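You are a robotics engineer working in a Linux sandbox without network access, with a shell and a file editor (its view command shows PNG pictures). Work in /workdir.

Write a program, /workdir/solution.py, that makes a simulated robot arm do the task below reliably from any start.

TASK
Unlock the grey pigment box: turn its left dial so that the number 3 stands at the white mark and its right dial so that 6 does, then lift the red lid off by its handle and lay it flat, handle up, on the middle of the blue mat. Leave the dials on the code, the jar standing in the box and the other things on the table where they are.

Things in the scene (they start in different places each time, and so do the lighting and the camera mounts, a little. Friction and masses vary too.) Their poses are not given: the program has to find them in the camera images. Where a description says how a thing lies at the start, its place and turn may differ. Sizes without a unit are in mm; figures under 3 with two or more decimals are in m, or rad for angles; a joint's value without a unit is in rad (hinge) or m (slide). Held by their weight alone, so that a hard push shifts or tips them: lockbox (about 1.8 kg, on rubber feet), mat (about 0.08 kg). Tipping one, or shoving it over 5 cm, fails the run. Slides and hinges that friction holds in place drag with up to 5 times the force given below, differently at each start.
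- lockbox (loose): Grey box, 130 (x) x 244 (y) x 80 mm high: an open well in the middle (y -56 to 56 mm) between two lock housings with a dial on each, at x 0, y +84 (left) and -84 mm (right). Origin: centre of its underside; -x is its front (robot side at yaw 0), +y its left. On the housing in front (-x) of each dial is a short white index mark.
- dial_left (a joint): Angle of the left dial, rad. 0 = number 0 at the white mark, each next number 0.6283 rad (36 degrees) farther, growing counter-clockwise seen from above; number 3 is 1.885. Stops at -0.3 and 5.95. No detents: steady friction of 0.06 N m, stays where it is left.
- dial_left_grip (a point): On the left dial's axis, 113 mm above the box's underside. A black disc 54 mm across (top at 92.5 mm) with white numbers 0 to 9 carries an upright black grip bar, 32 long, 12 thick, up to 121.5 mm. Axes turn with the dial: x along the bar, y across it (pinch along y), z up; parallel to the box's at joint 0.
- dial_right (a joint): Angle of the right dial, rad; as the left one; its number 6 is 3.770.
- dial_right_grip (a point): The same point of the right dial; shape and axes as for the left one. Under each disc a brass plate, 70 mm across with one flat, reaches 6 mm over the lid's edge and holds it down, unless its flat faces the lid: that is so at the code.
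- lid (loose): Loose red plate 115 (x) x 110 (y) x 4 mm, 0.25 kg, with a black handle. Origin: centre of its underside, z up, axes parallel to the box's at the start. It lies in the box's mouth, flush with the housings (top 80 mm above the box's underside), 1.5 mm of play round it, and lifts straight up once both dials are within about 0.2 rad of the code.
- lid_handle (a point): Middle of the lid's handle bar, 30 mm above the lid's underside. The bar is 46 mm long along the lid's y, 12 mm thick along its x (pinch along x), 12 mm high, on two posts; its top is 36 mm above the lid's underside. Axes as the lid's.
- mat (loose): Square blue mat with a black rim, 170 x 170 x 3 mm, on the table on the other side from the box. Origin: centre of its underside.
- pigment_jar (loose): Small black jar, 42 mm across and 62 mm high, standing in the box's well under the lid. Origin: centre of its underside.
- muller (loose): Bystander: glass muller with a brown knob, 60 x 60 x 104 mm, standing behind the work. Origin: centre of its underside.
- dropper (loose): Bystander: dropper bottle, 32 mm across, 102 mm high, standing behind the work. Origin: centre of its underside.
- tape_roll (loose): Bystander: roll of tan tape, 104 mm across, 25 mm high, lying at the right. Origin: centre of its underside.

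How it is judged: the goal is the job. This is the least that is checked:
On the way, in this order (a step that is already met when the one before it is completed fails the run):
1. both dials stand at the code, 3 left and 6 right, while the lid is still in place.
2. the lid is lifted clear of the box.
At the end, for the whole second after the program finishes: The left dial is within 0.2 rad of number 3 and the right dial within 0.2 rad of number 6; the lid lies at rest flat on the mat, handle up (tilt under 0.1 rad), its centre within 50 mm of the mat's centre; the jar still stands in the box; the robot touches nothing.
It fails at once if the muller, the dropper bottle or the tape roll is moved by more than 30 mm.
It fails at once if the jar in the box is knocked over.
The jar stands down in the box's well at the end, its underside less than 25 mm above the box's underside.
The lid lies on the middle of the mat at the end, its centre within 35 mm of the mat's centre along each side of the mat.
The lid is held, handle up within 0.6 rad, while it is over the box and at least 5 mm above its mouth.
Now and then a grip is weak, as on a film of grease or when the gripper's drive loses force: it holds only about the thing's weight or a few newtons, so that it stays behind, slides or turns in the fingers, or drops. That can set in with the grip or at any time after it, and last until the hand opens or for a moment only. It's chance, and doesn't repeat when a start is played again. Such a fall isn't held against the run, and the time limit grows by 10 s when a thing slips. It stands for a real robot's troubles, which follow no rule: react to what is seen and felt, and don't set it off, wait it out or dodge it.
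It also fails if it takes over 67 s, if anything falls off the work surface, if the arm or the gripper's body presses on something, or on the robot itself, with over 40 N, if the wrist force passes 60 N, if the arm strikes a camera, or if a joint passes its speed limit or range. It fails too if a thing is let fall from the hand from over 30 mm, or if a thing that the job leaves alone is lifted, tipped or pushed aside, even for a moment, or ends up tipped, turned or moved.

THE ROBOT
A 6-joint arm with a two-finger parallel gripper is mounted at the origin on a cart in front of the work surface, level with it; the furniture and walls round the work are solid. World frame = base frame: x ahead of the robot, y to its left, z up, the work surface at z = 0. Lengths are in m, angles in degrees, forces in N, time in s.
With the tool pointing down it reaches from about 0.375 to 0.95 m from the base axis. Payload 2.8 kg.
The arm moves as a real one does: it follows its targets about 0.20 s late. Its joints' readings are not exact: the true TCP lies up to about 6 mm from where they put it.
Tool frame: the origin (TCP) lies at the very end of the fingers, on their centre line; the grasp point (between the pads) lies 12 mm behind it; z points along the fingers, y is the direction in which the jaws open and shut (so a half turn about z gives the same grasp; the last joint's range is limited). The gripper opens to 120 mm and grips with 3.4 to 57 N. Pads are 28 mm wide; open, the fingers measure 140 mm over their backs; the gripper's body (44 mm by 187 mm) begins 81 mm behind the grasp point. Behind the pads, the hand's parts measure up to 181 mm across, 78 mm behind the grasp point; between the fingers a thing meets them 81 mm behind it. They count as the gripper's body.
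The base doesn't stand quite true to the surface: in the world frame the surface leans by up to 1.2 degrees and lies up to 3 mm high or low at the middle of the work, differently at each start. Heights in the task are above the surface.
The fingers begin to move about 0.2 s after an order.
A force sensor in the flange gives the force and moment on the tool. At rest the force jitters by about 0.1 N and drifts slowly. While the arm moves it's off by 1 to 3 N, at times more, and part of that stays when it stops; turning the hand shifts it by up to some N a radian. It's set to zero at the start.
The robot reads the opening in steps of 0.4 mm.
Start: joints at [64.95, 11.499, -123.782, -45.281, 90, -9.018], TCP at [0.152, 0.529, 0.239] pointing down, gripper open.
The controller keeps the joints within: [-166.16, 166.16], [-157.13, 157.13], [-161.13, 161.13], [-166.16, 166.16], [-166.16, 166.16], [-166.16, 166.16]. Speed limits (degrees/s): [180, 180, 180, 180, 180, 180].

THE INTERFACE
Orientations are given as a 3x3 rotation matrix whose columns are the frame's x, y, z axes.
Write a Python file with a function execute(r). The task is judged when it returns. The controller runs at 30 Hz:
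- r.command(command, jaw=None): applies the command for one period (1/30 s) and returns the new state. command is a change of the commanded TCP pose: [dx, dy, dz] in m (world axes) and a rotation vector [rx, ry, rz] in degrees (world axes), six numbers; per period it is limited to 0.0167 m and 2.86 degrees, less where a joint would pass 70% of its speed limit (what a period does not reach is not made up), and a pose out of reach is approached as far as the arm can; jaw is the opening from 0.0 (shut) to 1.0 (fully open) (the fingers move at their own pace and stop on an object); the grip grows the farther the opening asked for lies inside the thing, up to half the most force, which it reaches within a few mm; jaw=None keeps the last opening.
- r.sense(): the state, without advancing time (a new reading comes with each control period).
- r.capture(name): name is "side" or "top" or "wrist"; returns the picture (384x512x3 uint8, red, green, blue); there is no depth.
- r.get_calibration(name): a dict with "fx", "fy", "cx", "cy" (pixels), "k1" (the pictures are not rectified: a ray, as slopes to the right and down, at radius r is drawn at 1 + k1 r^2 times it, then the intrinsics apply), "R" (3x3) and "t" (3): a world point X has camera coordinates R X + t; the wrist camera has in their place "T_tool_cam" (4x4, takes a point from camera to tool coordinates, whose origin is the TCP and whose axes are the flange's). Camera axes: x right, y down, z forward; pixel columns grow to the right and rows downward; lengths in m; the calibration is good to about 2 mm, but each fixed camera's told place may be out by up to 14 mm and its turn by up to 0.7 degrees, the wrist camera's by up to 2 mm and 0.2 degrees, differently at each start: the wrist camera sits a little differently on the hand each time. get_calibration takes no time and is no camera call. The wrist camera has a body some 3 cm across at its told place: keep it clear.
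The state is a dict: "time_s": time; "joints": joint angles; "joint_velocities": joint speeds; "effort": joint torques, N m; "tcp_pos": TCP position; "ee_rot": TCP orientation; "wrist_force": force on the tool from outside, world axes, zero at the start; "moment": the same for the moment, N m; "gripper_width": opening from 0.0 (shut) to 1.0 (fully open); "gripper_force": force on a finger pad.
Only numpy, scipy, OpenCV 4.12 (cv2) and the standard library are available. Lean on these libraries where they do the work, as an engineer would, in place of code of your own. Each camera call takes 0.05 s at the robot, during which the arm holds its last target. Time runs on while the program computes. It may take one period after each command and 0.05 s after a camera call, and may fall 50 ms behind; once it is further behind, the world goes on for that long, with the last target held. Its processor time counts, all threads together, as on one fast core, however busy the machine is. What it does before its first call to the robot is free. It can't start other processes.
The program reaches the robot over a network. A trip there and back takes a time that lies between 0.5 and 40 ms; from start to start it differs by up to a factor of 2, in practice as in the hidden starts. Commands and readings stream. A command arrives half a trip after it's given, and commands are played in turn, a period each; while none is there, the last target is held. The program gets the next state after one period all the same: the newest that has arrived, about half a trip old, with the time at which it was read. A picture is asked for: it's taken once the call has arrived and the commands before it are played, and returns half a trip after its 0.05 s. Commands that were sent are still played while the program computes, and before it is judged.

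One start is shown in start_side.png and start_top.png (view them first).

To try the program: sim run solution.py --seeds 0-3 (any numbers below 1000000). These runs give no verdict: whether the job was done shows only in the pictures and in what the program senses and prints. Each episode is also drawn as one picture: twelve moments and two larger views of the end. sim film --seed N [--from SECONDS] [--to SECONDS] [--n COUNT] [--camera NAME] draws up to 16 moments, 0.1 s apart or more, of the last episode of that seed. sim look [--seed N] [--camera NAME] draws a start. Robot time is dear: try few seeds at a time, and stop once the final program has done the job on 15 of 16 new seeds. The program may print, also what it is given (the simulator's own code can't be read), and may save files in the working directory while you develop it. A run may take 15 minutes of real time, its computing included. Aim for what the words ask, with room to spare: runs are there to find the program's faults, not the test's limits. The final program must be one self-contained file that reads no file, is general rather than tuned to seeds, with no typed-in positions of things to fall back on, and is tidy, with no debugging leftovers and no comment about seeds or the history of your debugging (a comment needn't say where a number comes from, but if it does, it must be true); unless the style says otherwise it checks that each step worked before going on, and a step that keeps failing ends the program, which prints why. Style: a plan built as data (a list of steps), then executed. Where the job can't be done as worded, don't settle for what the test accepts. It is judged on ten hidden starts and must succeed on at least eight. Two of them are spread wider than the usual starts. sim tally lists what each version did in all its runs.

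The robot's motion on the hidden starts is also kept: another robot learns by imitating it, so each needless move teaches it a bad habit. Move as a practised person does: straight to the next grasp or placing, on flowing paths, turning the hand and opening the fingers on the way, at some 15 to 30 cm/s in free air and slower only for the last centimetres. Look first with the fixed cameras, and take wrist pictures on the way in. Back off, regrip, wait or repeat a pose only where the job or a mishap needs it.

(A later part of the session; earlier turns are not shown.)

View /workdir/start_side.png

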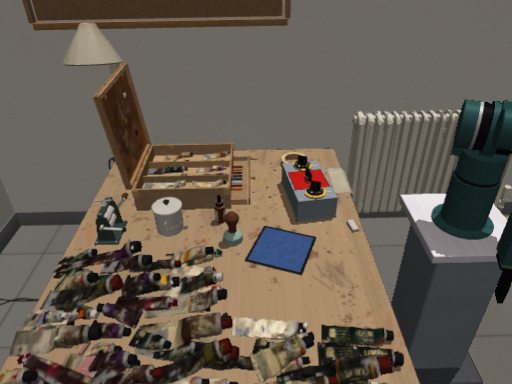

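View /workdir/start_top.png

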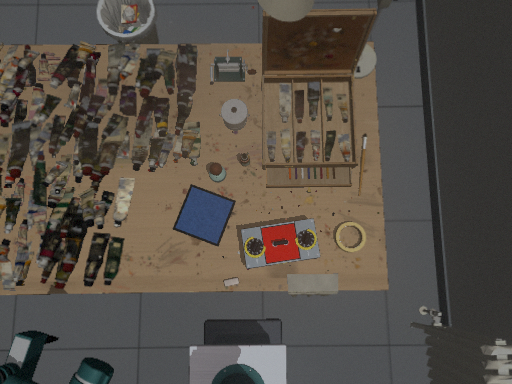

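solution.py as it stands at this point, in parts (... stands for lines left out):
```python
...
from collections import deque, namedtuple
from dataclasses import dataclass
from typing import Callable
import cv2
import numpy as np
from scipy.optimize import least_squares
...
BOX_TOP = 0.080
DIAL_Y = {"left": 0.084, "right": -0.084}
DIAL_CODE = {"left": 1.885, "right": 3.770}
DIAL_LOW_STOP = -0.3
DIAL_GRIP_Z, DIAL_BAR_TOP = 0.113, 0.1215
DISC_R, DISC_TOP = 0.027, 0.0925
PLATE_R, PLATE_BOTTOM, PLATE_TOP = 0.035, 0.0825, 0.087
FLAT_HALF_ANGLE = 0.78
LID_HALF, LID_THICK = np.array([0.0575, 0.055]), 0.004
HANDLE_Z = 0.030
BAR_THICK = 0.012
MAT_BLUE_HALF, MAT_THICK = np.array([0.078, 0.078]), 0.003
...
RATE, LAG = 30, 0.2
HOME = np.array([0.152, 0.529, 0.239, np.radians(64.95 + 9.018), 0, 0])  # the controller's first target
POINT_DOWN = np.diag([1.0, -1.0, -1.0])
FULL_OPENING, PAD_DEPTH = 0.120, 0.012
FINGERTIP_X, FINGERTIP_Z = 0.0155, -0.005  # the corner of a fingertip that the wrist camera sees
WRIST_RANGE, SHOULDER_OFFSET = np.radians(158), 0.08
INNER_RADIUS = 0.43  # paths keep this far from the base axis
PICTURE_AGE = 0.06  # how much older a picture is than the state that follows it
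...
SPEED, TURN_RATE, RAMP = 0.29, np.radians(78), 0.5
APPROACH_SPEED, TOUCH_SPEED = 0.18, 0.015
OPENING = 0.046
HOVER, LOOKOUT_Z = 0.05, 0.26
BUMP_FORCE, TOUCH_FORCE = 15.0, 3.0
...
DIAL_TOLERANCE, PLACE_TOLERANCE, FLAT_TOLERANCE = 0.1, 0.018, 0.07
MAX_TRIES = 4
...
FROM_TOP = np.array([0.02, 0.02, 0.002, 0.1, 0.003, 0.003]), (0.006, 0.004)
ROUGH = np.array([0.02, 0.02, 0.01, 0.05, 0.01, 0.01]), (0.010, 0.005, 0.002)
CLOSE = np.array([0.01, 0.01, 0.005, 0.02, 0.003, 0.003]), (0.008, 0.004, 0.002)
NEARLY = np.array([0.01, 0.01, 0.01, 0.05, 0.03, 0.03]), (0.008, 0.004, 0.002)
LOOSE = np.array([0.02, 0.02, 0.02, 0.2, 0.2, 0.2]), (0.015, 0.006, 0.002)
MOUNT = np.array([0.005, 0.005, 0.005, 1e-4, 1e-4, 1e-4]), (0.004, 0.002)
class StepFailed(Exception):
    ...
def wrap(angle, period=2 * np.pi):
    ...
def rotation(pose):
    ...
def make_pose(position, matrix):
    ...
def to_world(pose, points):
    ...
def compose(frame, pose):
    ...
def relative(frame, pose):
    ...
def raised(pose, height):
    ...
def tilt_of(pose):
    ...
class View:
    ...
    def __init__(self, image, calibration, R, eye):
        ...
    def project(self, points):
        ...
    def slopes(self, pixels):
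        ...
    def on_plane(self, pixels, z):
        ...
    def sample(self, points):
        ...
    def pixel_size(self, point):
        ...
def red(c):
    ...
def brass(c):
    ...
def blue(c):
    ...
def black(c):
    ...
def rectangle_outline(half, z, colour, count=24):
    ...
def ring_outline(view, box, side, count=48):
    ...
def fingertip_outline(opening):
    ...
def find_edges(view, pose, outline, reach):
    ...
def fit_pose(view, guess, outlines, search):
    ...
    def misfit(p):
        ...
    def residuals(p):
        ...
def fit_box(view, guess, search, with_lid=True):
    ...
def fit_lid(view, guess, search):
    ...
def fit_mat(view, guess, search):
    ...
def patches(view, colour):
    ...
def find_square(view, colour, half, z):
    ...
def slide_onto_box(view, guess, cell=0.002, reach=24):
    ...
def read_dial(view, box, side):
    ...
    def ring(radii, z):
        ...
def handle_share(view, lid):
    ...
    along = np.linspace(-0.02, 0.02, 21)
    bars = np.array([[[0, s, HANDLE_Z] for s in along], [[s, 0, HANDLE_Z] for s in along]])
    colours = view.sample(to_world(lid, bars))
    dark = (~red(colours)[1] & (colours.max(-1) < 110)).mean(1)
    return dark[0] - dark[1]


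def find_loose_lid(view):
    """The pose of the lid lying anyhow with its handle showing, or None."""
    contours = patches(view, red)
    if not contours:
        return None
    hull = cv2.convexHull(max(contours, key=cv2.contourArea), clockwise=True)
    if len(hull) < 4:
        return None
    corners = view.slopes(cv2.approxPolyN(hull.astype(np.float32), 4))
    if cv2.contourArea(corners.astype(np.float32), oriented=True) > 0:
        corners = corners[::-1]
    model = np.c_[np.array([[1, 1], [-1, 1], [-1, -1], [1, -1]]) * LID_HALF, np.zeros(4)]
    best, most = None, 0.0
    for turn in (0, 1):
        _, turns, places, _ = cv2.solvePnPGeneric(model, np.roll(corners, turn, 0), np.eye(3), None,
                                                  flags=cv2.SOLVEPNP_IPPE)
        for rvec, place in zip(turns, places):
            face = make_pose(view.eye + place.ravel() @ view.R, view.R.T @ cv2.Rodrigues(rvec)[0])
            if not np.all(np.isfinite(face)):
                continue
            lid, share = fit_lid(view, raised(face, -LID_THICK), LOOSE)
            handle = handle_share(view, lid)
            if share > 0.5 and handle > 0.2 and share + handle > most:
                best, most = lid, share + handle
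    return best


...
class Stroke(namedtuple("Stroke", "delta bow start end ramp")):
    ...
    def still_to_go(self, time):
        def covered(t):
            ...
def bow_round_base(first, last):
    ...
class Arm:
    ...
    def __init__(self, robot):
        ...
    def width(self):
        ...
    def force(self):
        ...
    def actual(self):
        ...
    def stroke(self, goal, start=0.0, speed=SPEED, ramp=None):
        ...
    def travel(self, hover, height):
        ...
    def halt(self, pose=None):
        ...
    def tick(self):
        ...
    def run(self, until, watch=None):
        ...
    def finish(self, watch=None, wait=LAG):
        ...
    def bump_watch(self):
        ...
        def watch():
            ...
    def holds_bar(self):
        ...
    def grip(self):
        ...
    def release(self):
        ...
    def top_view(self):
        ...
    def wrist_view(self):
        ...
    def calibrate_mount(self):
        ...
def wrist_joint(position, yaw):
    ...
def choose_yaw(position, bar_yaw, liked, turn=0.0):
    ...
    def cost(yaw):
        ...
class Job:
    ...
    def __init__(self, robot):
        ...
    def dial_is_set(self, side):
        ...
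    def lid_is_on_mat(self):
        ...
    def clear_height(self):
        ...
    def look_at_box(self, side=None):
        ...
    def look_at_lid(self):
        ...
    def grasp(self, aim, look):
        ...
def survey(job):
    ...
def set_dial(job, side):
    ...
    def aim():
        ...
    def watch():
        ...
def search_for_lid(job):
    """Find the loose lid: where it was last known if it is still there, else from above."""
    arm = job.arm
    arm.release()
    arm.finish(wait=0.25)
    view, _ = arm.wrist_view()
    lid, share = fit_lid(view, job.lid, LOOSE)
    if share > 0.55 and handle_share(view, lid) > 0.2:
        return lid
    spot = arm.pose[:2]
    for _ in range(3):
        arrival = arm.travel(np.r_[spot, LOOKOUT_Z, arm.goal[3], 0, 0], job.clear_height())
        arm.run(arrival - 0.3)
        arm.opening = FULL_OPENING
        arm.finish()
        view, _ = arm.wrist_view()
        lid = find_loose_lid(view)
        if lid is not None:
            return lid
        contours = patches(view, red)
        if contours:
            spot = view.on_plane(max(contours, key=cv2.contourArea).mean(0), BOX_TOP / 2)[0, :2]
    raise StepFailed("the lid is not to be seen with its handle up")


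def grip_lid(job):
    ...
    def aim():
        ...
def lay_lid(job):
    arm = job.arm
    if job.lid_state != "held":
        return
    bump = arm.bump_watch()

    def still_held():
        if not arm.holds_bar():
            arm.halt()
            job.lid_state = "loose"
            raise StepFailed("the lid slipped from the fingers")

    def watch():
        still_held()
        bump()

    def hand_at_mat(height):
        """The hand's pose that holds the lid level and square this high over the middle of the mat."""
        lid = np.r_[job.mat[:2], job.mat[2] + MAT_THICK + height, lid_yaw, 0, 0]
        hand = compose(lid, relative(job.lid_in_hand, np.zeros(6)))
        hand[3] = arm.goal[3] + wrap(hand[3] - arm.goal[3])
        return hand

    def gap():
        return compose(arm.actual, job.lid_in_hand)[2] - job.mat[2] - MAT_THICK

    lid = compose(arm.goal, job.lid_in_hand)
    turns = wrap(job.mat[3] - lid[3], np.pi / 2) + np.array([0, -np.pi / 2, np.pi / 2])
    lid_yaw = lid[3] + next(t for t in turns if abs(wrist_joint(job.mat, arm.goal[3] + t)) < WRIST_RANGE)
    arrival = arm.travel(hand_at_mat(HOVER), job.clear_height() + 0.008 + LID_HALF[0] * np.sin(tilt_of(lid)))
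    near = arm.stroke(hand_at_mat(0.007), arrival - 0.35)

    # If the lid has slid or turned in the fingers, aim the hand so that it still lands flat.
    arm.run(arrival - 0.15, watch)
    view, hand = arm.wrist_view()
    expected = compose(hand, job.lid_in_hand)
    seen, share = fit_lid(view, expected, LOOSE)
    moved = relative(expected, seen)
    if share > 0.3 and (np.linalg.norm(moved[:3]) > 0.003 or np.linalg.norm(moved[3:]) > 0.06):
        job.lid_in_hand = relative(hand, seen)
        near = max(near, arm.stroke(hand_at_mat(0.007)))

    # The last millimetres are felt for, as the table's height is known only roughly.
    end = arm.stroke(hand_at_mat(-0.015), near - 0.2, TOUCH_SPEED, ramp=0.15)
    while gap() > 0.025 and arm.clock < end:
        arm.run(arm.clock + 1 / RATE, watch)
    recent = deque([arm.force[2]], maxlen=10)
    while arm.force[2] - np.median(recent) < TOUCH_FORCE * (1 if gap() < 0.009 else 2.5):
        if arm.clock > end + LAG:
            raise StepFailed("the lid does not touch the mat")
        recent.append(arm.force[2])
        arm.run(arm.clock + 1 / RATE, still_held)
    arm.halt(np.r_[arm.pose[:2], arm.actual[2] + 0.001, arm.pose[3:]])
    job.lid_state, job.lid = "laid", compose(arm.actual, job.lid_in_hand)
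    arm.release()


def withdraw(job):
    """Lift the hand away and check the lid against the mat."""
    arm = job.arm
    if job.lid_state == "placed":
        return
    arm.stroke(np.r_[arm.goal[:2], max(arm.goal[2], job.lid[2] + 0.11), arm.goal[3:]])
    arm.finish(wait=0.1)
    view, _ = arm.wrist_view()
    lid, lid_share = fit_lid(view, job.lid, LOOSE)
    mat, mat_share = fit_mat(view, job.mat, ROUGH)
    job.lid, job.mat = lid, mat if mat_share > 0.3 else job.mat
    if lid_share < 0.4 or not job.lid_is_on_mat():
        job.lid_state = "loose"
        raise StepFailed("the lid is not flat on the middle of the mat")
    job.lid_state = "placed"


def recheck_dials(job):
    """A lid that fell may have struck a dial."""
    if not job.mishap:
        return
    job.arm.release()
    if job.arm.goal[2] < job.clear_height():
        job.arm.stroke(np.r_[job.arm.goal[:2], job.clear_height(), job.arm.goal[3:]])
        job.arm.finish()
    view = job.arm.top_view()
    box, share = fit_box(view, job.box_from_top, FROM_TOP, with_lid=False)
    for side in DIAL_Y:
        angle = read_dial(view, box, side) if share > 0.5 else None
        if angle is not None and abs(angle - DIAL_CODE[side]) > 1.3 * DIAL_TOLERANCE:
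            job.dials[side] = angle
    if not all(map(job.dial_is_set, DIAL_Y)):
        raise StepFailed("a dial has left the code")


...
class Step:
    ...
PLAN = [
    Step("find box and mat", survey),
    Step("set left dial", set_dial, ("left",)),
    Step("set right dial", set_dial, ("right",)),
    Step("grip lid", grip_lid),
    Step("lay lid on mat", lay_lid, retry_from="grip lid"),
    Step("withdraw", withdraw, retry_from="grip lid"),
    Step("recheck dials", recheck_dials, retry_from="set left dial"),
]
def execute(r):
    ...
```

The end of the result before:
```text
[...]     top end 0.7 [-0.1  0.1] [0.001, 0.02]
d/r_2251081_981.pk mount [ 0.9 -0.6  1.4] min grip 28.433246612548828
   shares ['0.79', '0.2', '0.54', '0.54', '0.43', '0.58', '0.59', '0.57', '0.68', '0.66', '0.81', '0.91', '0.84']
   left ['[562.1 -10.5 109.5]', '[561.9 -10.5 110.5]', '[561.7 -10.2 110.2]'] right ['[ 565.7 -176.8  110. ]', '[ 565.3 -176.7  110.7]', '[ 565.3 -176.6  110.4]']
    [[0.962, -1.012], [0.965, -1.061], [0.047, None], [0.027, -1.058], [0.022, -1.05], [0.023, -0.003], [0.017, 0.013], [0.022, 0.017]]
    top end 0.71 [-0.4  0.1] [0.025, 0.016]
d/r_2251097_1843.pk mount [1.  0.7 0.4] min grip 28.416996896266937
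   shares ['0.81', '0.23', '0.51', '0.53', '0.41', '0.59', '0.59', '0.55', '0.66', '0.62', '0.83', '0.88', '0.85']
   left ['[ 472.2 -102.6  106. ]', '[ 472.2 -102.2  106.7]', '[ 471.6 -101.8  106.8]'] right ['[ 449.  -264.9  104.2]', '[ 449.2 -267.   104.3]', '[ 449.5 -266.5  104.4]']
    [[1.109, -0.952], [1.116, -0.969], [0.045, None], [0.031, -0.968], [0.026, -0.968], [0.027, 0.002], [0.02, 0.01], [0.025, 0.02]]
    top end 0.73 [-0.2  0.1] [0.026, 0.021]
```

```bash
cd /workdir; cat > mk.sh <<'E'
# usage: mk.sh name step ticks_after opening_mm
cat solution.py devtail.py > $1.py
cat >> $1.py <<X
VERBOSE=True
_S=dict(done=False,on=False)
def _HOOK(s,jaw):
    name,t0=_STEP[0]; j=_JOB[0]
    if not _S['done'] and name=='$2' and ($3): _S['on']=True
    if _S['on']:
        if jaw>0: _S['on']=False; _S['done']=True
        else: return $4/120
    return jaw
X
E
D='np.linalg.norm(j.arm.pose[:2]-j.box[:2])'
bash mk.sh f1 "set left dial" "jaw==0 and j.arm.holds_bar()" 19
bash mk.sh f2 "lay lid on mat" "True" 15.5
bash mk.sh f3 "lay lid on mat" "$D>0.04" 16
bash mk.sh f4 "lay lid on mat" "$D>0.13" 16
(sim run f1.py --seeds 2; sim run f2.py --seeds 3; sim run f3.py --seeds 4; sim run f4.py --seeds 5) | grep -v "   dial \|fit_box"
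```

```text
seed 2: ran (18.57 s)
  peaks (forces smoothed over 0.04 s; joint_speed as a share of its limit): {'wrist_N': 12.46, 'joint_speed': 0.46}
  printed:
    set left dial: the bar forced the fingers open
    Done: the dials are on the code and the lid lies on the mat.
    d/r_2251503_1323.pk
      0.00 find box and mat
      0.00 set left dial
      3.73 set left dial
      5.95 set right dial
     10.12 grip lid
     12.71 lay lid on mat
     14.68    fit_lid pic 11 [ 529.1 -188.1  140.4  -33.    -0.4   -0.6] 0.88
     16.24 withdraw
     17.21    fit_lid pic 12 [ 528.9 -221.    -2.2  -35.2    0.7    0.7] 0.9
     17.21    fit_mat pic 12 [ 529.3 -216.9   -3.7  -35.     0.8    0.1] 0.84
     17.21 recheck dials
     17.21 end
    dials {'left': np.float64(0.047), 'right': np.float64(0.004)} lid-mat [-0.4 -4.1  1.5 -0.2 -0.1  0.5]
seed 2 drawn, picture: /workdir/pics/film_16_2.png
1 run
seed 3: ran (19.91 s)
  peaks (forces smoothed over 0.04 s; joint_speed as a share of its limit): {'wrist_N': 13.11, 'joint_speed': 0.54}
  printed:
    lay lid on mat: the lid slipped from the fingers
    Done: the dials are on the code and the lid lies on the mat.
    d/r_2251664_1293.pk
      0.00 find box and mat
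      0.00 set left dial
      5.32 set right dial
      9.38 grip lid
     11.98 lay lid on mat
     12.32 grip lid
     12.75    fit_lid pic 10 [ 540.4 -117.3   69.1    2.4   -0.2   -0.4] 0.82
     13.12    fit_lid pic 11 [ 540.4 -117.4   68.7    2.4    0.1   -0.5] 0.82
     13.82 lay lid on mat
     15.62    fit_lid pic 12 [560.7 151.9 135.2   2.3  -0.4   1.4] 0.82
     16.82 withdraw
     17.78    fit_lid pic 13 [563.4 183.2  -1.9   2.2  -0.3  -0.7] 0.83
     17.78    fit_mat pic 13 [562.7 181.5  -3.8   1.8  -0.2  -0.6] 0.83
     17.78 recheck dials
     18.48 end
    dials {'left': np.float64(0.041), 'right': np.float64(0.005)} lid-mat [ 0.8  1.6  1.9  0.4 -0.1 -0.1]
seed 3 drawn, picture: /workdir/pics/film_17_3.png
1 run
seed 4: ran (21.78 s)
  peaks (forces smoothed over 0.04 s; joint_speed as a share of its limit): {'wrist_N': 7.67, 'joint_speed': 0.56}
  printed:
    lay lid on mat: the lid slipped from the fingers
    Done: the dials are on the code and the lid lies on the mat.
    d/r_2251846_1794.pk
      0.00 find box and mat
      0.00 set left dial
      4.75 set right dial
      8.81 grip lid
     11.40 lay lid on mat
     12.43 grip lid
     12.87    fit_lid pic 10 [521.7 171.1  72.9  -9.4  -0.8  -5.6] 0.67
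     13.60    fit_lid pic 11 [520.5 170.5  73.7 -10.   -2.5  -6.4] 1.0
     14.17    fit_lid pic 12 [521.2 169.9  73.6 -10.   -3.1  -5.4] 0.83
     14.93 lay lid on mat
     17.13    fit_lid pic 13 [ 524.7 -206.   150.8  -29.8    0.5   -0.1] 0.89
     18.70 withdraw
     19.66    fit_lid pic 14 [ 522.9 -239.7    4.9  -31.6   -0.6    1.1] 0.9
     19.66    fit_mat pic 14 [ 528.4 -235.8    3.6  -31.    -0.3    0.8] 0.84
     19.66 recheck dials
     20.36 end
    dials {'left': np.float64(0.043), 'right': np.float64(0.003)} lid-mat [-5.5 -4.   1.3 -0.6 -0.2  0.3]
seed 4 drawn, picture: /workdir/pics/film_18_4.png
1 run
seed 5: ran (26.82 s)
  peaks (forces smoothed over 0.04 s; joint_speed as a share of its limit): {'wrist_N': 14.16, 'joint_speed': 0.43}
  printed:
    lay lid on mat: the lid slipped from the fingers
    lay lid on mat: the lid slipped from the fingers
    Done: the dials are on the code and the lid lies on the mat.
    d/r_2252098_2378.pk
      0.00 find box and mat
      0.00 set left dial
      6.21 set right dial
     10.47 grip lid
     13.07 lay lid on mat
     14.43 grip lid
     14.86    fit_lid pic 10 [ 552.3 -238.1   68.7   -6.2    0.8    0.5] 0.0
     15.98    fit_lid pic 11 [582.8 -37.6   1.1  70.2  12.1  -4.3] 0.89
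     15.98    fit_lid pic 11 [583.7 -34.6   3.   70.9 -34.9  16.3] 0.78
     15.98    fit_lid pic 11 [583.5 -40.6 -13.7 -19.9   0.1   0.8] 0.99
     15.98    fit_lid pic 11 [583.5 -40.6 -13.8 -19.8   0.    0.8] 0.99
     16.68    fit_lid pic 12 [583.3 -39.7 -10.8 -19.8   0.6   1.4] 0.96
     17.58    fit_lid pic 13 [583.3 -38.5  -5.9 -19.8   0.6   0.9] 0.82
     18.38 lay lid on mat
     18.88 grip lid
     19.31    fit_lid pic 14 [586.7 -39.5  -6.3 -20.    1.    1.4] 0.86
     20.01    fit_lid pic 15 [586.4 -39.3  -5.5 -19.9   0.8   0.4] 0.81
     20.68 lay lid on mat
     22.38    fit_lid pic 16 [611.  154.  136.8 -13.4  -0.4  -2.1] 0.85
     23.74 withdraw
     24.70    fit_lid pic 17 [616.4 188.    2.5 -12.2   0.2   0.3] 0.84
     24.70    fit_mat pic 17 [613.4 185.5   1.7 -12.2   0.3  -0. ] 0.85
     24.70 recheck dials
     25.40 end
    dials {'left': np.float64(0.047), 'right': np.float64(0.009)} lid-mat [ 3.1  2.5  0.8  0.  -0.   0.3]
seed 5 drawn, picture: /workdir/pics/film_19_5.png
1 run
```

```bash
cd /workdir; python3 plot.py d/r_2252098_2378.pk 17.9 19.3; sim film --seed 5 --from 13.8 --to 21 --n 16 --camera side
```

View /workdir/m.png

```text
17.92 [581.4 -39.5  21.3] [583.6 -38.7  12.6] [ 1.  -0.3  0. ] 46.0 0.0
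17.95 [581.7 -39.7  19. ] [583.6 -38.7  12.2] [ 0.6 -0.5  0.1] 46.0 0.0
17.98 [582.  -39.7  17.1] [583.6 -38.7  12.1] [ 1.1 -0.  -0.7] 46.0 0.0
18.02 [582.2 -39.6  15.4] [583.6 -38.7  12.1] [ 0.8 -0.6  0.3] 46.0 0.0
18.05 [582.3 -39.6  14.3] [583.6 -38.7  12.1] [ 0.4 -0.5  0.7] 46.0 0.0
18.08 [582.5 -39.7  13.5] [583.6 -38.7  12.1] [ 0.7 -1.   0. ] 46.0 0.0
18.12 [582.8 -39.7  12.9] [583.6 -38.7  12.1] [ 0.2 -0.9  0.3] 46.0 0.0
18.15 [583.  -39.8  12.6] [583.6 -38.7  12.1] [ 0.  -1.   0.6] 46.0 0.0
18.18 [583.2 -39.8  12.5] [583.6 -38.7  12.1] [-0.  -0.4  0.7] 44.1 0.0
18.22 [583.3 -39.8  12.4] [583.6 -38.7  12.1] [-0.8 -1.   0.8] 38.1 0.0
18.25 [583.4 -39.9  12.3] [583.6 -38.7  12.1] [ 0.1 -0.8  0.3] 30.3 0.0
18.28 [583.5 -39.9  12.2] [583.6 -38.7  12.1] [-0.  -0.5  0.5] 21.7 0.0
18.32 [583.5 -39.8  12.1] [583.6 -38.7  12.1] [-6.3  0.5  7. ] 12.7 4.7
18.35 [583.5 -39.8  12.1] [583.6 -38.7  12.1] [ 0.5 -0.   0.2] 12.0 28.5
18.38 [583.5 -39.9  12. ] [583.6 -38.7  12.1] [ 0.1 -0.1  1.7] 12.0 28.5
18.42 [583.6 -39.8  12.1] [583.6 -38.7  12.1] [-0.7  0.   2.5] 12.0 28.5
18.45 [583.6 -39.9  12. ] [583.6 -38.7  12.1] [-1.   0.1  3.1] 12.0 28.5
18.48 [583.6 -39.9  12. ] [583.6 -38.7  12.4] [-0.5 -0.2  3. ] 12.0 28.5
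18.52 [583.6 -39.8  12. ] [583.6 -38.7  13. ] [-0.7 -0.   3.2] 12.0 25.0
18.55 [583.7 -39.9  12. ] [583.6 -38.7  14.3] [-0.1  0.1  2.4] 12.0 19.8
18.58 [583.7 -39.8  12. ] [583.6 -38.7  16.3] [-0.3 -0.2  2.4] 12.0 18.7
18.62 [583.6 -39.9  12. ] [583.6 -38.7  19.2] [-0.3  0.   2.7] 12.0 18.5
18.65 [583.6 -39.9  12. ] [583.6 -38.7  23.1] [-0.  -0.2  2.3] 12.0 18.4
18.68 [583.5 -39.8  12.1] [583.6 -38.7  27.9] [ 0.5 -0.2 -1.3] 12.0 18.4
18.72 [583.  -39.8  12.9] [583.6 -38.7  33.8] [-0.   0.1 -3. ] 12.0 18.4
18.75 [583.1 -39.8  15.1] [583.6 -38.7  40.6] [-0.3 -0.6 -3.8] 12.0 18.4
18.78 [584.2 -40.   19. ] [583.6 -38.7  48.3] [ 0.6 -0.4 -3.8] 12.0 18.4
18.82 [585.2 -40.3  24.2] [583.6 -38.7  56.7] [ 0.9  0.4 -3. ] 12.0 18.4
18.85 [585.9 -40.5  30. ] [583.6 -38.7  65.7] [ 1.  -0.4 -2.4] 11.6 18.3
18.88 [586.2 -40.5  36.1] [583.6 -38.7  75. ] [ 0.2  0.5 -0.3] 6.7 0.0
18.92 [586.5 -40.5  43.1] [583.6 -38.7  84.6] [-0.4 -0.  -1. ] 3.4 0.0
18.95 [586.8 -40.6  50.6] [583.6 -38.7  84.6] [ 0.7  0.7 -1.3] 1.5 0.0
18.98 [587.3 -40.8  58.7] [583.6 -38.7  84.6] [ 0.2 -0.2 -0.6] 0.7 0.0
19.02 [588.6 -40.9  66.7] [583.6 -38.7  84.6] [0.2 0.8 0.9] 0.4 0.0
19.05 [589.7 -41.   73.3] [583.6 -38.7  84.6] [0.5 0.1 1.6] 0.4 0.0
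19.08 [590.  -41.3  77.7] [583.6 -38.7  84.6] [ 0.7 -0.8  1. ] 0.4 0.0
19.12 [589.4 -41.2  80.2] [583.6 -38.7  84.6] [ 0.6 -0.4  0.5] 2.6 0.0
19.15 [588.4 -40.9  81.5] [583.6 -38.7  84.6] [-0.1  0.   0.4] 8.2 0.0
19.18 [587.1 -40.6  82.1] [583.6 -38.7  84.6] [-0.3  1.   0.2] 16.1 0.0
19.22 [586.1 -40.4  82.3] [583.6 -38.7  84.6] [ 0.7  0.1 -0. ] 24.7 0.0
19.25 [585.2 -40.3  82.4] [583.6 -38.7  84.6] [ 0.3 -0.5  0.3] 33.6 0.0
picture: /workdir/pics/part_0_5.png
```

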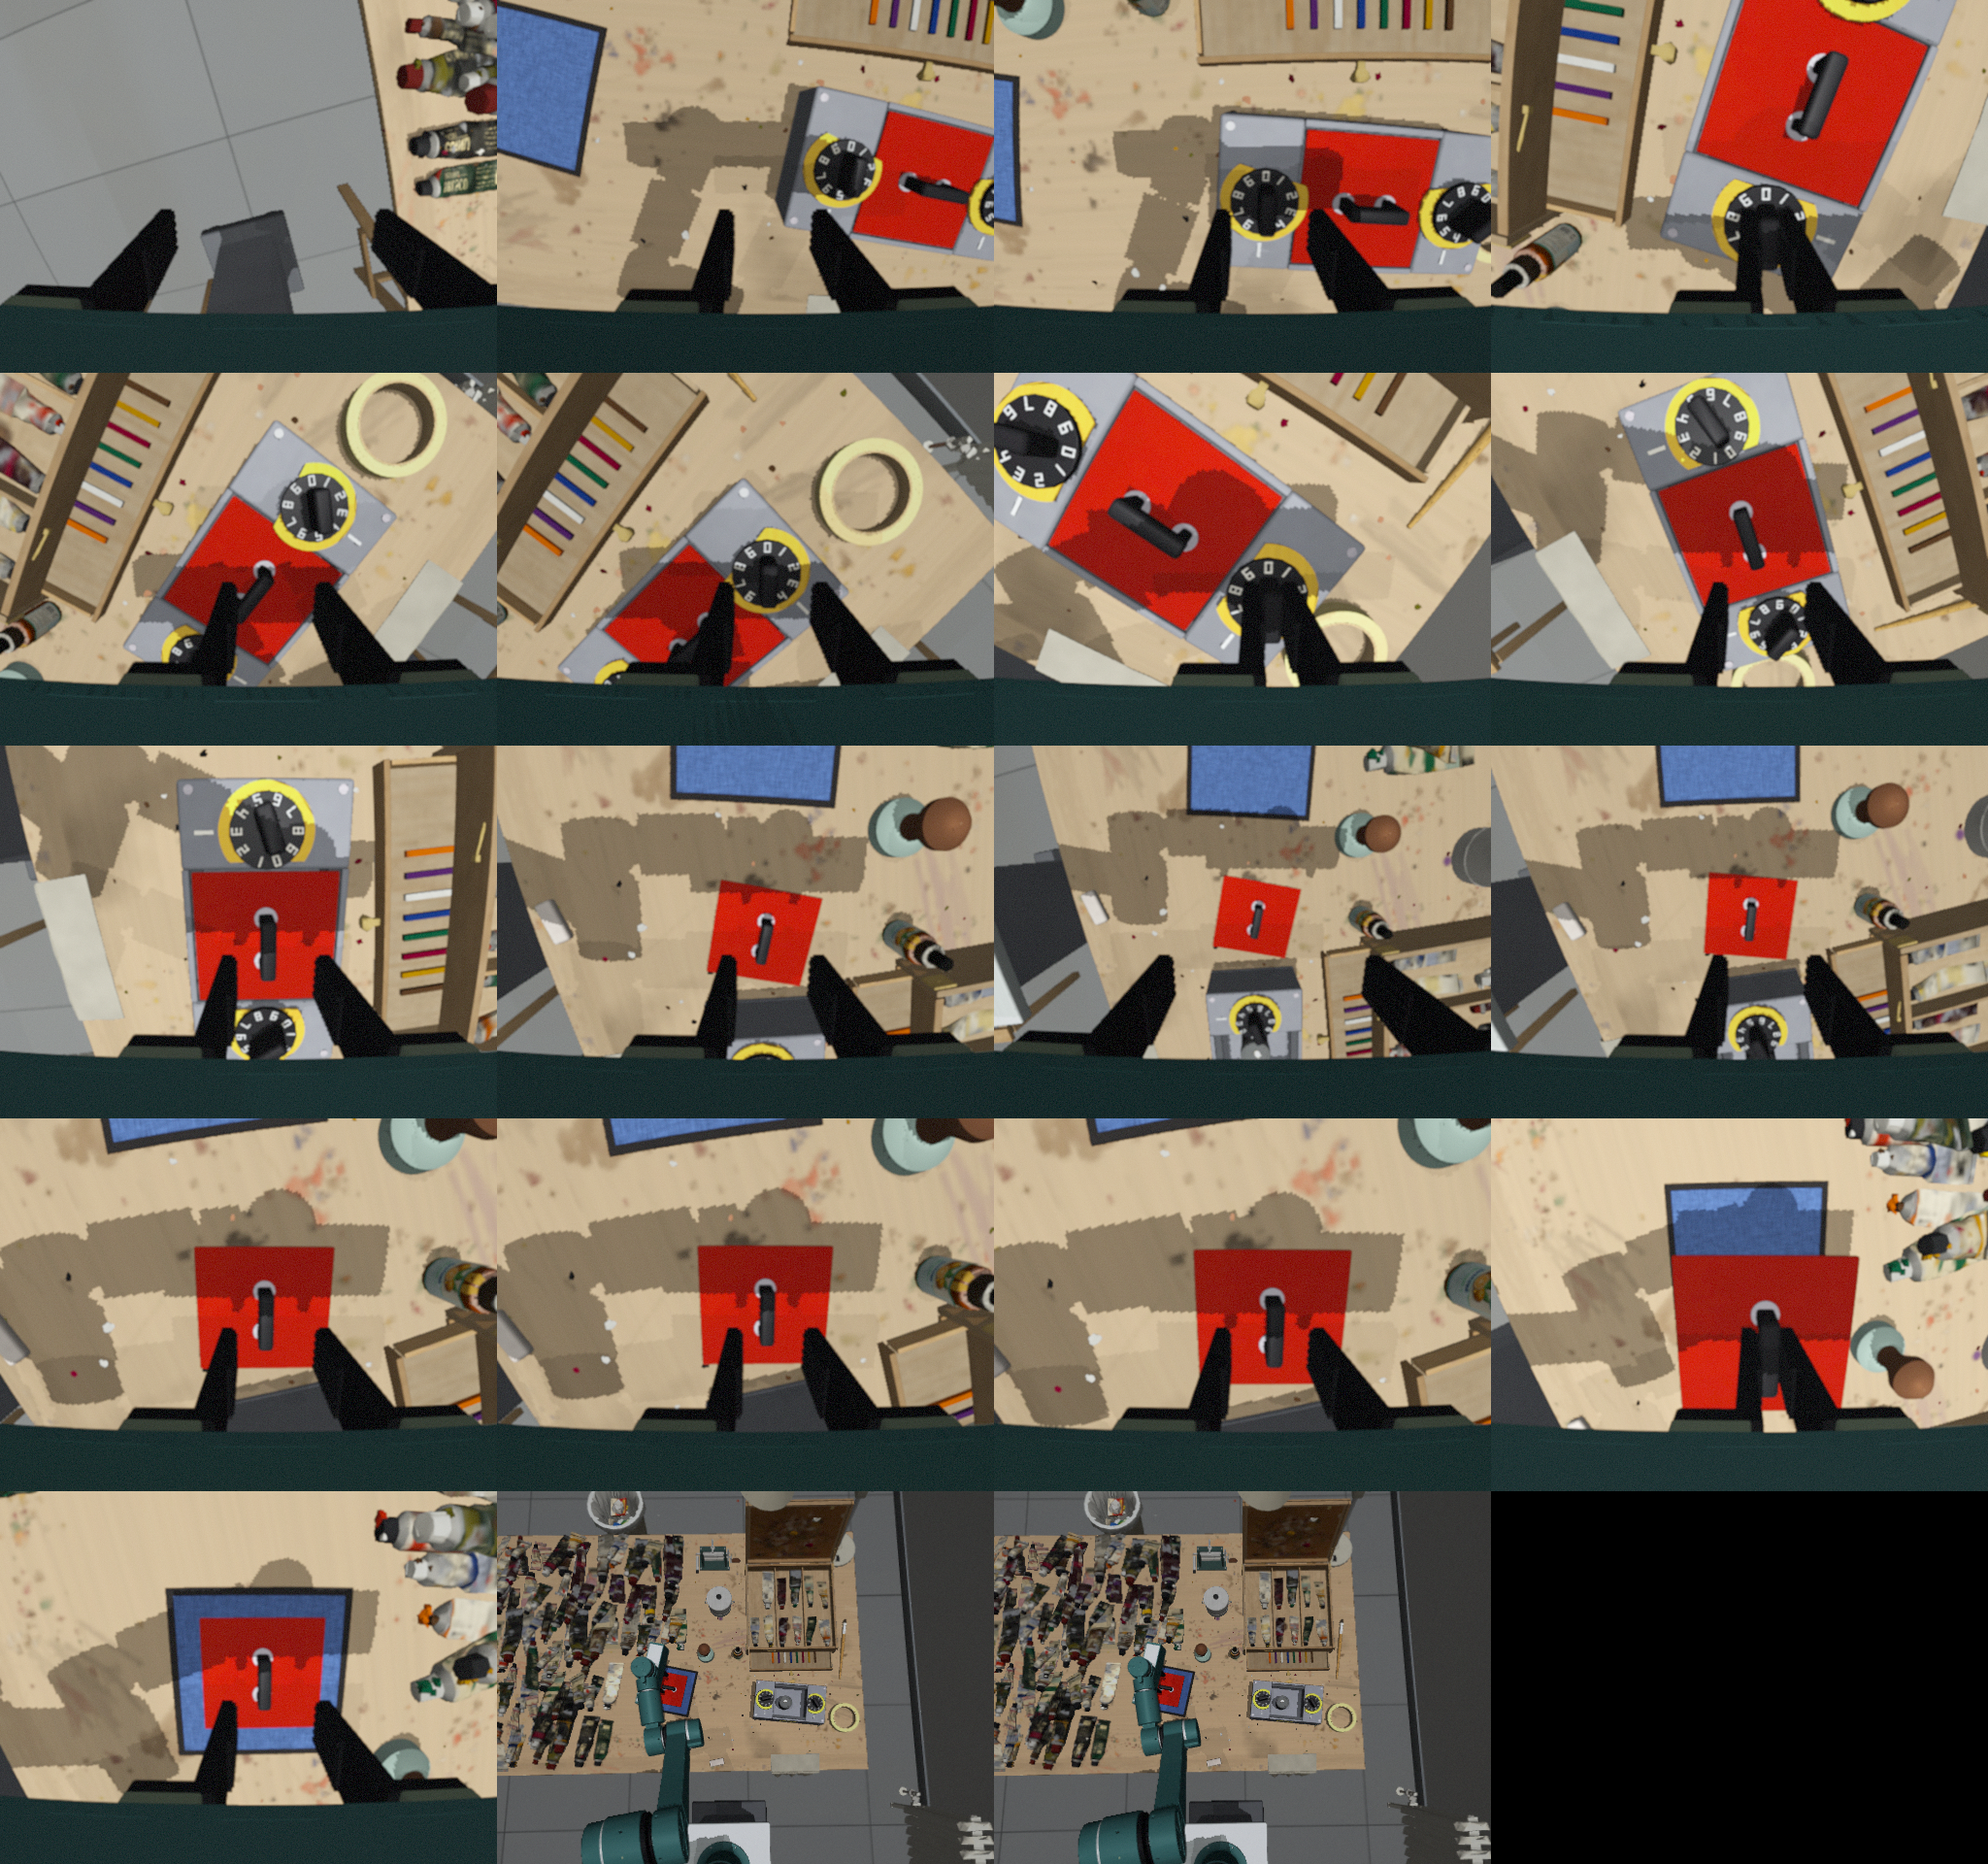

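```bash
cd /workdir; cat > edit.py <<'E'
s=open('solution.py').read()
def rep(a,b):
    global s
    assert s.count(a)==1,a
    s=s.replace(a,b)
rep('''def find_loose_lid(view):''','''def find_loose_lid(view, least_share):''')
rep("if share > 0.5 and handle > 0.2","if share > least_share and handle > 0.2")
rep('''    """Find the loose lid: where it was last known if it is still there, else from above."""''','''    """Find the loose lid: from where the hand is if it shows well there, else from higher up."""''')
a=s.index("    spot = arm.pose[:2]\n");b=s.index('    raise StepFailed("the lid is not to be seen')
s=s[:a]+'''    lid, spot = find_loose_lid(view, 0.75), arm.pose[:2]
    for _ in range(2):
        if lid is not None:
            break
        largest = max(patches(view, red), key=cv2.contourArea, default=None)
        if largest is not None and cv2.contourArea(largest) > 800:
            spot = view.on_plane(largest.mean(0), BOX_TOP / 2)[0, :2]
            spot *= max(1.0, INNER_RADIUS / np.linalg.norm(spot))
        arrival = arm.travel(np.r_[spot, LOOKOUT_Z, arm.goal[3], 0, 0], job.clear_height())
        arm.run(arrival - 0.3)
        arm.opening = FULL_OPENING
        arm.finish()
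        view, _ = arm.wrist_view()
        lid = find_loose_lid(view, 0.5)
    if lid is None:
        raise StepFailed("the lid is not to be seen with its handle up")
    return lid
'''+s[s.index("\n",b)+1:]
rep('''    if job.lid_state == "placed":
        return
    arm.stroke(np.r_[arm.goal[:2], max(arm.goal[2], job.lid[2] + 0.11), arm.goal[3:]])
    arm.finish(wait=0.1)
''','''    arm.stroke(np.r_[arm.goal[:2], max(arm.goal[2], job.clear_height()), arm.goal[3:]])
    arm.finish(wait=0.1)
    if job.lid_state == "placed":
        return
''')
rep('''    job.arm.release()
    if job.arm.goal[2] < job.clear_height():
        job.arm.stroke(np.r_[job.arm.goal[:2], job.clear_height(), job.arm.goal[3:]])
        job.arm.finish()
''','')
rep("job.clear_height() + 0.008 +","job.clear_height() + 0.012 +")
open('solution.py','w').write(s)
E
python3 edit.py
D='np.linalg.norm(j.arm.pose[:2]-j.box[:2])'
bash mk.sh f3 "lay lid on mat" "$D>0.07" 16
bash mk.sh f4 "lay lid on mat" "$D>0.095" 16
bash mk.sh f2 "lay lid on mat" "j.arm.pose[2]<0.15 and $D>0.15" 16
(sim run f3.py --seeds 8; sim run f4.py --seeds 9; sim run f2.py --seeds 10) | grep -v "   dial \|fit_box"
```

```text
seed 8: ran (22.68 s)
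  peaks (forces smoothed over 0.04 s; joint_speed as a share of its limit): {'wrist_N': 10.16, 'joint_speed': 0.52}
  printed:
    lay lid on mat: the lid slipped from the fingers
    lay lid on mat: the lid slipped from the fingers
    Done: the dials are on the code and the lid lies on the mat.
    d/r_2252955_1544.pk
      0.00 find box and mat
      0.00 set left dial
      4.63 set right dial
      8.71 grip lid
     11.31 lay lid on mat
     11.81 grip lid
     12.24    fit_lid pic 10 [524.8 157.7  72.8  -3.8  -0.7   0.5] 0.84
     12.83    fit_lid pic 11 [524.6 157.8  73.8  -3.8  -0.7   0.4] 0.82
     13.53 lay lid on mat
     14.70 grip lid
     15.12    fit_lid pic 12 [524.6 157.8  73.8  -3.8  -0.7   0.4] 0.0
     15.12    fit_lid pic 12 [403.6 -44.2   4.2  18.2   3.    2.1] 0.89
     15.12    fit_lid pic 12 [401.8 -46.3 -11.   19.5 -30.8  -2. ] 0.64
     15.12    fit_lid pic 12 [405.9 -42.1  10.8 -72.7  10.1   7.1] 0.78
     15.12    fit_lid pic 12 [404.1 -38.7   6.9 -69.9 -44.2  -7.5] 0.64
     15.68    fit_lid pic 13 [404.5 -43.3   3.8  18.    3.5   1.6] 0.91
     16.51    fit_lid pic 14 [404.  -42.6   6.6  18.1   3.8   1.7] 0.83
     17.27 lay lid on mat
     18.61    fit_lid pic 15 [ 423.5 -125.3  143.7   10.3    1.9    1.9] 0.83
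     20.18 withdraw
     21.27    fit_lid pic 16 [ 430.9 -159.6    2.1    7.3   -0.5    0.8] 0.91
     21.27    fit_mat pic 16 [ 432.8 -164.4    1.    11.4   -0.3    0.3] 0.72
     21.27 recheck dials
     21.27 end
    dials {'left': np.float64(0.052), 'right': np.float64(0.0)} lid-mat [-1.8  4.8  1.1 -4.1 -0.2  0.4]
seed 8 drawn, picture: /workdir/pics/film_20_8.png
1 run
seed 9: ran (21.9 s, 0.05 s of it while the program computed)
  peaks (forces smoothed over 0.04 s; joint_speed as a share of its limit): {'wrist_N': 11.16, 'joint_speed': 0.43}
  printed:
    lay lid on mat: the lid slipped from the fingers
    grip lid: the lid is not to be seen with its handle up
    grip lid: the lid is not to be seen with its handle up
    grip lid: the lid is not to be seen with its handle up
    grip lid: the lid is not to be seen with its handle up
    Giving up: 'grip lid' failed 4 times.
    d/r_2253244_2093.pk
      0.00 find box and mat
      0.00 set left dial
      6.08 set right dial
     10.27 grip lid
     12.87 lay lid on mat
     14.10 grip lid
     14.53    fit_lid pic 10 [ 511.6 -214.4   74.7    7.9   -0.5    0.7] 0.0
     14.53    fit_lid pic 10 [490.4  21.3  42.   90.3 -29.8   2.1] 0.8
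     14.53    fit_lid pic 10 [489.9  15.5  37.3  88.8  20.2   3.7] 0.74
     14.53    fit_lid pic 10 [492.2  19.1  31.8  -0.1 -17.1   0.8] 1.0
     14.53    fit_lid pic 10 [492.2  19.2  31.9  -0.1 -17.2   0.7] 1.0
     15.68    fit_lid pic 11 [491.2  41.   46.4  89.9 -50.3  -0.1] 0.96
     15.68    fit_lid pic 11 [493.7  36.8  44.3 102.   34.9 -15.9] 0.55
     15.68    fit_lid pic 11 [492.7  38.3  31.8   0.3 -44.6   1.6] 0.97
     15.68    fit_lid pic 11 [492.6  36.   33.7  -2.1  28.    4.1] 0.68
     16.32    fit_lid pic 12 [491.2  41.1  46.3  90.  -50.6  -0.1] 0.95
     16.32    fit_lid pic 12 [490.9  36.7  41.1  89.   28.7   1.9] 0.71
     16.32    fit_lid pic 12 [493.1  37.9  31.5   0.3 -44.5   1.8] 0.99
     16.32    fit_lid pic 12 [492.9  34.7  28.4  -0.9  22.7   1.9] 0.73
     16.32 grip lid
     16.65    fit_lid pic 13 [ 511.6 -214.4   74.7    7.9   -0.5    0.7] 0.0
     16.65    fit_lid pic 13 [491.1  41.1  45.7  90.  -50.6  -0.6] 0.91
     16.65    fit_lid pic 13 [491.   37.5  45.   89.1  29.1   1.9] 0.74
     16.65    fit_lid pic 13 [493.1  37.8  30.9   0.4 -44.3   1.3] 1.0
     16.65    fit_lid pic 13 [492.9  35.   30.1  -0.9  22.8   2.1] 0.75
     17.18    fit_lid pic 14 [491.   41.1  45.9  90.  -50.6  -0.1] 0.96
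     17.18    fit_lid pic 14 [491.1  37.8  46.8  89.2  29.5   1.6] 0.73
     17.18    fit_lid pic 14 [493.1  37.9  31.4   0.2 -44.5   1.7] 0.99
     17.18    fit_lid pic 14 [492.8  34.5  27.   -0.7  22.1   1.9] 0.72
     17.71    fit_lid pic 15 [491.2  41.1  46.   90.1 -50.6   0.1] 1.0
     17.71    fit_lid pic 15 [491.1  37.9  47.7  89.2  30.    1.4] 0.73
     17.71    fit_lid pic 15 [493.1  38.   31.7   0.3 -44.5   1.7] 1.0
     17.71    fit_lid pic 15 [492.9  36.2  36.3  13.1  26.3 -19.6] 0.55
     17.71 grip lid
     18.03    fit_lid pic 16 [ 511.6 -214.4   74.7    7.9   -0.5    0.7] 0.0
     18.03    fit_lid pic 16 [491.2  41.   45.7  90.  -50.6  -0.1] 0.98
     18.03    fit_lid pic 16 [491.   37.9  47.2  89.1  30.    1.9] 0.72
     18.03    fit_lid pic 16 [492.9  38.2  32.1   0.4 -44.6   1.7] 0.98
     18.03    fit_lid pic 16 [492.9  34.9  28.9  -0.8  23.1   1.7] 0.73
     18.57    fit_lid pic 17 [491.2  41.   46.   90.  -50.7  -0.1] 0.98
     18.57    fit_lid pic 17 [491.   37.7  46.6  88.7  29.9   2.4] 0.72
     18.57    fit_lid pic 17 [493.   37.9  31.2   0.3 -44.5   1.4] 1.0
     18.57    fit_lid pic 17 [492.7  34.9  28.9  -1.2  23.1   2.7] 0.73
     19.10    fit_lid pic 18 [491.3  41.1  45.6  90.1 -50.4  -0.2] 0.97
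     19.10    fit_lid pic 18 [491.   39.2  52.8 102.9  32.  -16.2] 0.56
     19.10    fit_lid pic 18 [493.   38.1  31.6   0.3 -44.4   1.5] 1.0
     19.10    fit_lid pic 18 [492.8  34.7  28.   -1.   22.7   2.1] 0.73
     19.10 grip lid
     19.48    fit_lid pic 19 [ 511.6 -214.4   74.7    7.9   -0.5    0.7] 0.0
     19.48    fit_lid pic 19 [491.2  41.1  45.7  90.2 -50.5   0.6] 0.95
     19.48    fit_lid pic 19 [490.9  37.7  45.8  89.   29.7   1.9] 0.74
     19.48    fit_lid pic 19 [493.1  38.   31.4   0.4 -44.4   1.6] 1.0
     19.48    fit_lid pic 19 [492.7  34.   23.6  -0.8  21.7   1.9] 0.74
     20.01    fit_lid pic 20 [491.   41.1  45.8  90.1 -50.6  -0. ] 0.97
     20.01    fit_lid pic 20 [491.1  38.   47.8  89.3  30.2   1.4] 0.73
     20.01    fit_lid pic 20 [493.   38.1  31.3   0.4 -44.4   1.6] 1.0
     20.01    fit_lid pic 20 [492.9  35.   28.9  -0.7  23.2   1.2] 0.73
     20.53    fit_lid pic 21 [491.1  41.   46.   90.1 -50.7   0.1] 0.98
     20.53    fit_lid pic 21 [491.   37.6  46.8  89.2  29.9   1.4] 0.7
     20.53    fit_lid pic 21 [493.1  37.9  31.5   0.3 -44.5   1.4] 1.0
     20.53    fit_lid pic 21 [492.9  34.7  28.4  -0.8  22.9   1.9] 0.74
     20.53 end
    dials {'left': np.float64(0.049), 'right': np.float64(0.003)} lid-mat [  66.1 -424.7   78.6   -2.3   -0.5    0.7]
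seed 9 drawn, picture: /workdir/pics/film_21_9.png
1 run
seed 10: ran (16.48 s)
  peaks (forces smoothed over 0.04 s; joint_speed as a share of its limit): {'wrist_N': 7.81, 'joint_speed': 0.57}
  printed:
    lay lid on mat: the lid slipped from the fingers
    Done: the dials are on the code and the lid lies on the mat.
    d/r_2253433_672.pk
      0.00 find box and mat
      0.00 set left dial
      4.95 set right dial
      8.97 grip lid
     11.57 lay lid on mat
     13.33    fit_lid pic 10 [ 455.5 -186.6  144.1    7.5   -1.     0.2] 0.88
     13.70 grip lid
     14.13    fit_lid pic 11 [496.4  57.8  78.4 -10.    0.1   1.2] 0.0
     14.13    fit_lid pic 11 [ 459.4 -224.1    4.5   11.9   -0.6    1.1] 0.77
     14.13    fit_lid pic 11 [ 458.6 -216.9    8.9   14.9  -43.2    1.6] 0.51
     14.13    fit_lid pic 11 [ 458.2 -223.7   11.1  -79.     7.5    5.9] 0.61
     14.13    fit_lid pic 11 [ 457.  -211.2   20.5  -73.9  -53.7   -2.2] 0.47
     14.13 lay lid on mat
     14.13 withdraw
     15.06    fit_lid pic 12 [ 459.  -223.9    2.9   11.8   -0.2    1.5] 0.85
     15.06    fit_mat pic 12 [ 455.5 -218.5    1.4    9.5   -0.     0.6] 0.79
     15.06 recheck dials
     15.06 end
    dials {'left': np.float64(0.046), 'right': np.float64(-0.0)} lid-mat [ 3.4 -5.4  1.5  2.3 -0.2  0.8]
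seed 10 drawn, picture: /workdir/pics/film_22_10.png
1 run
```

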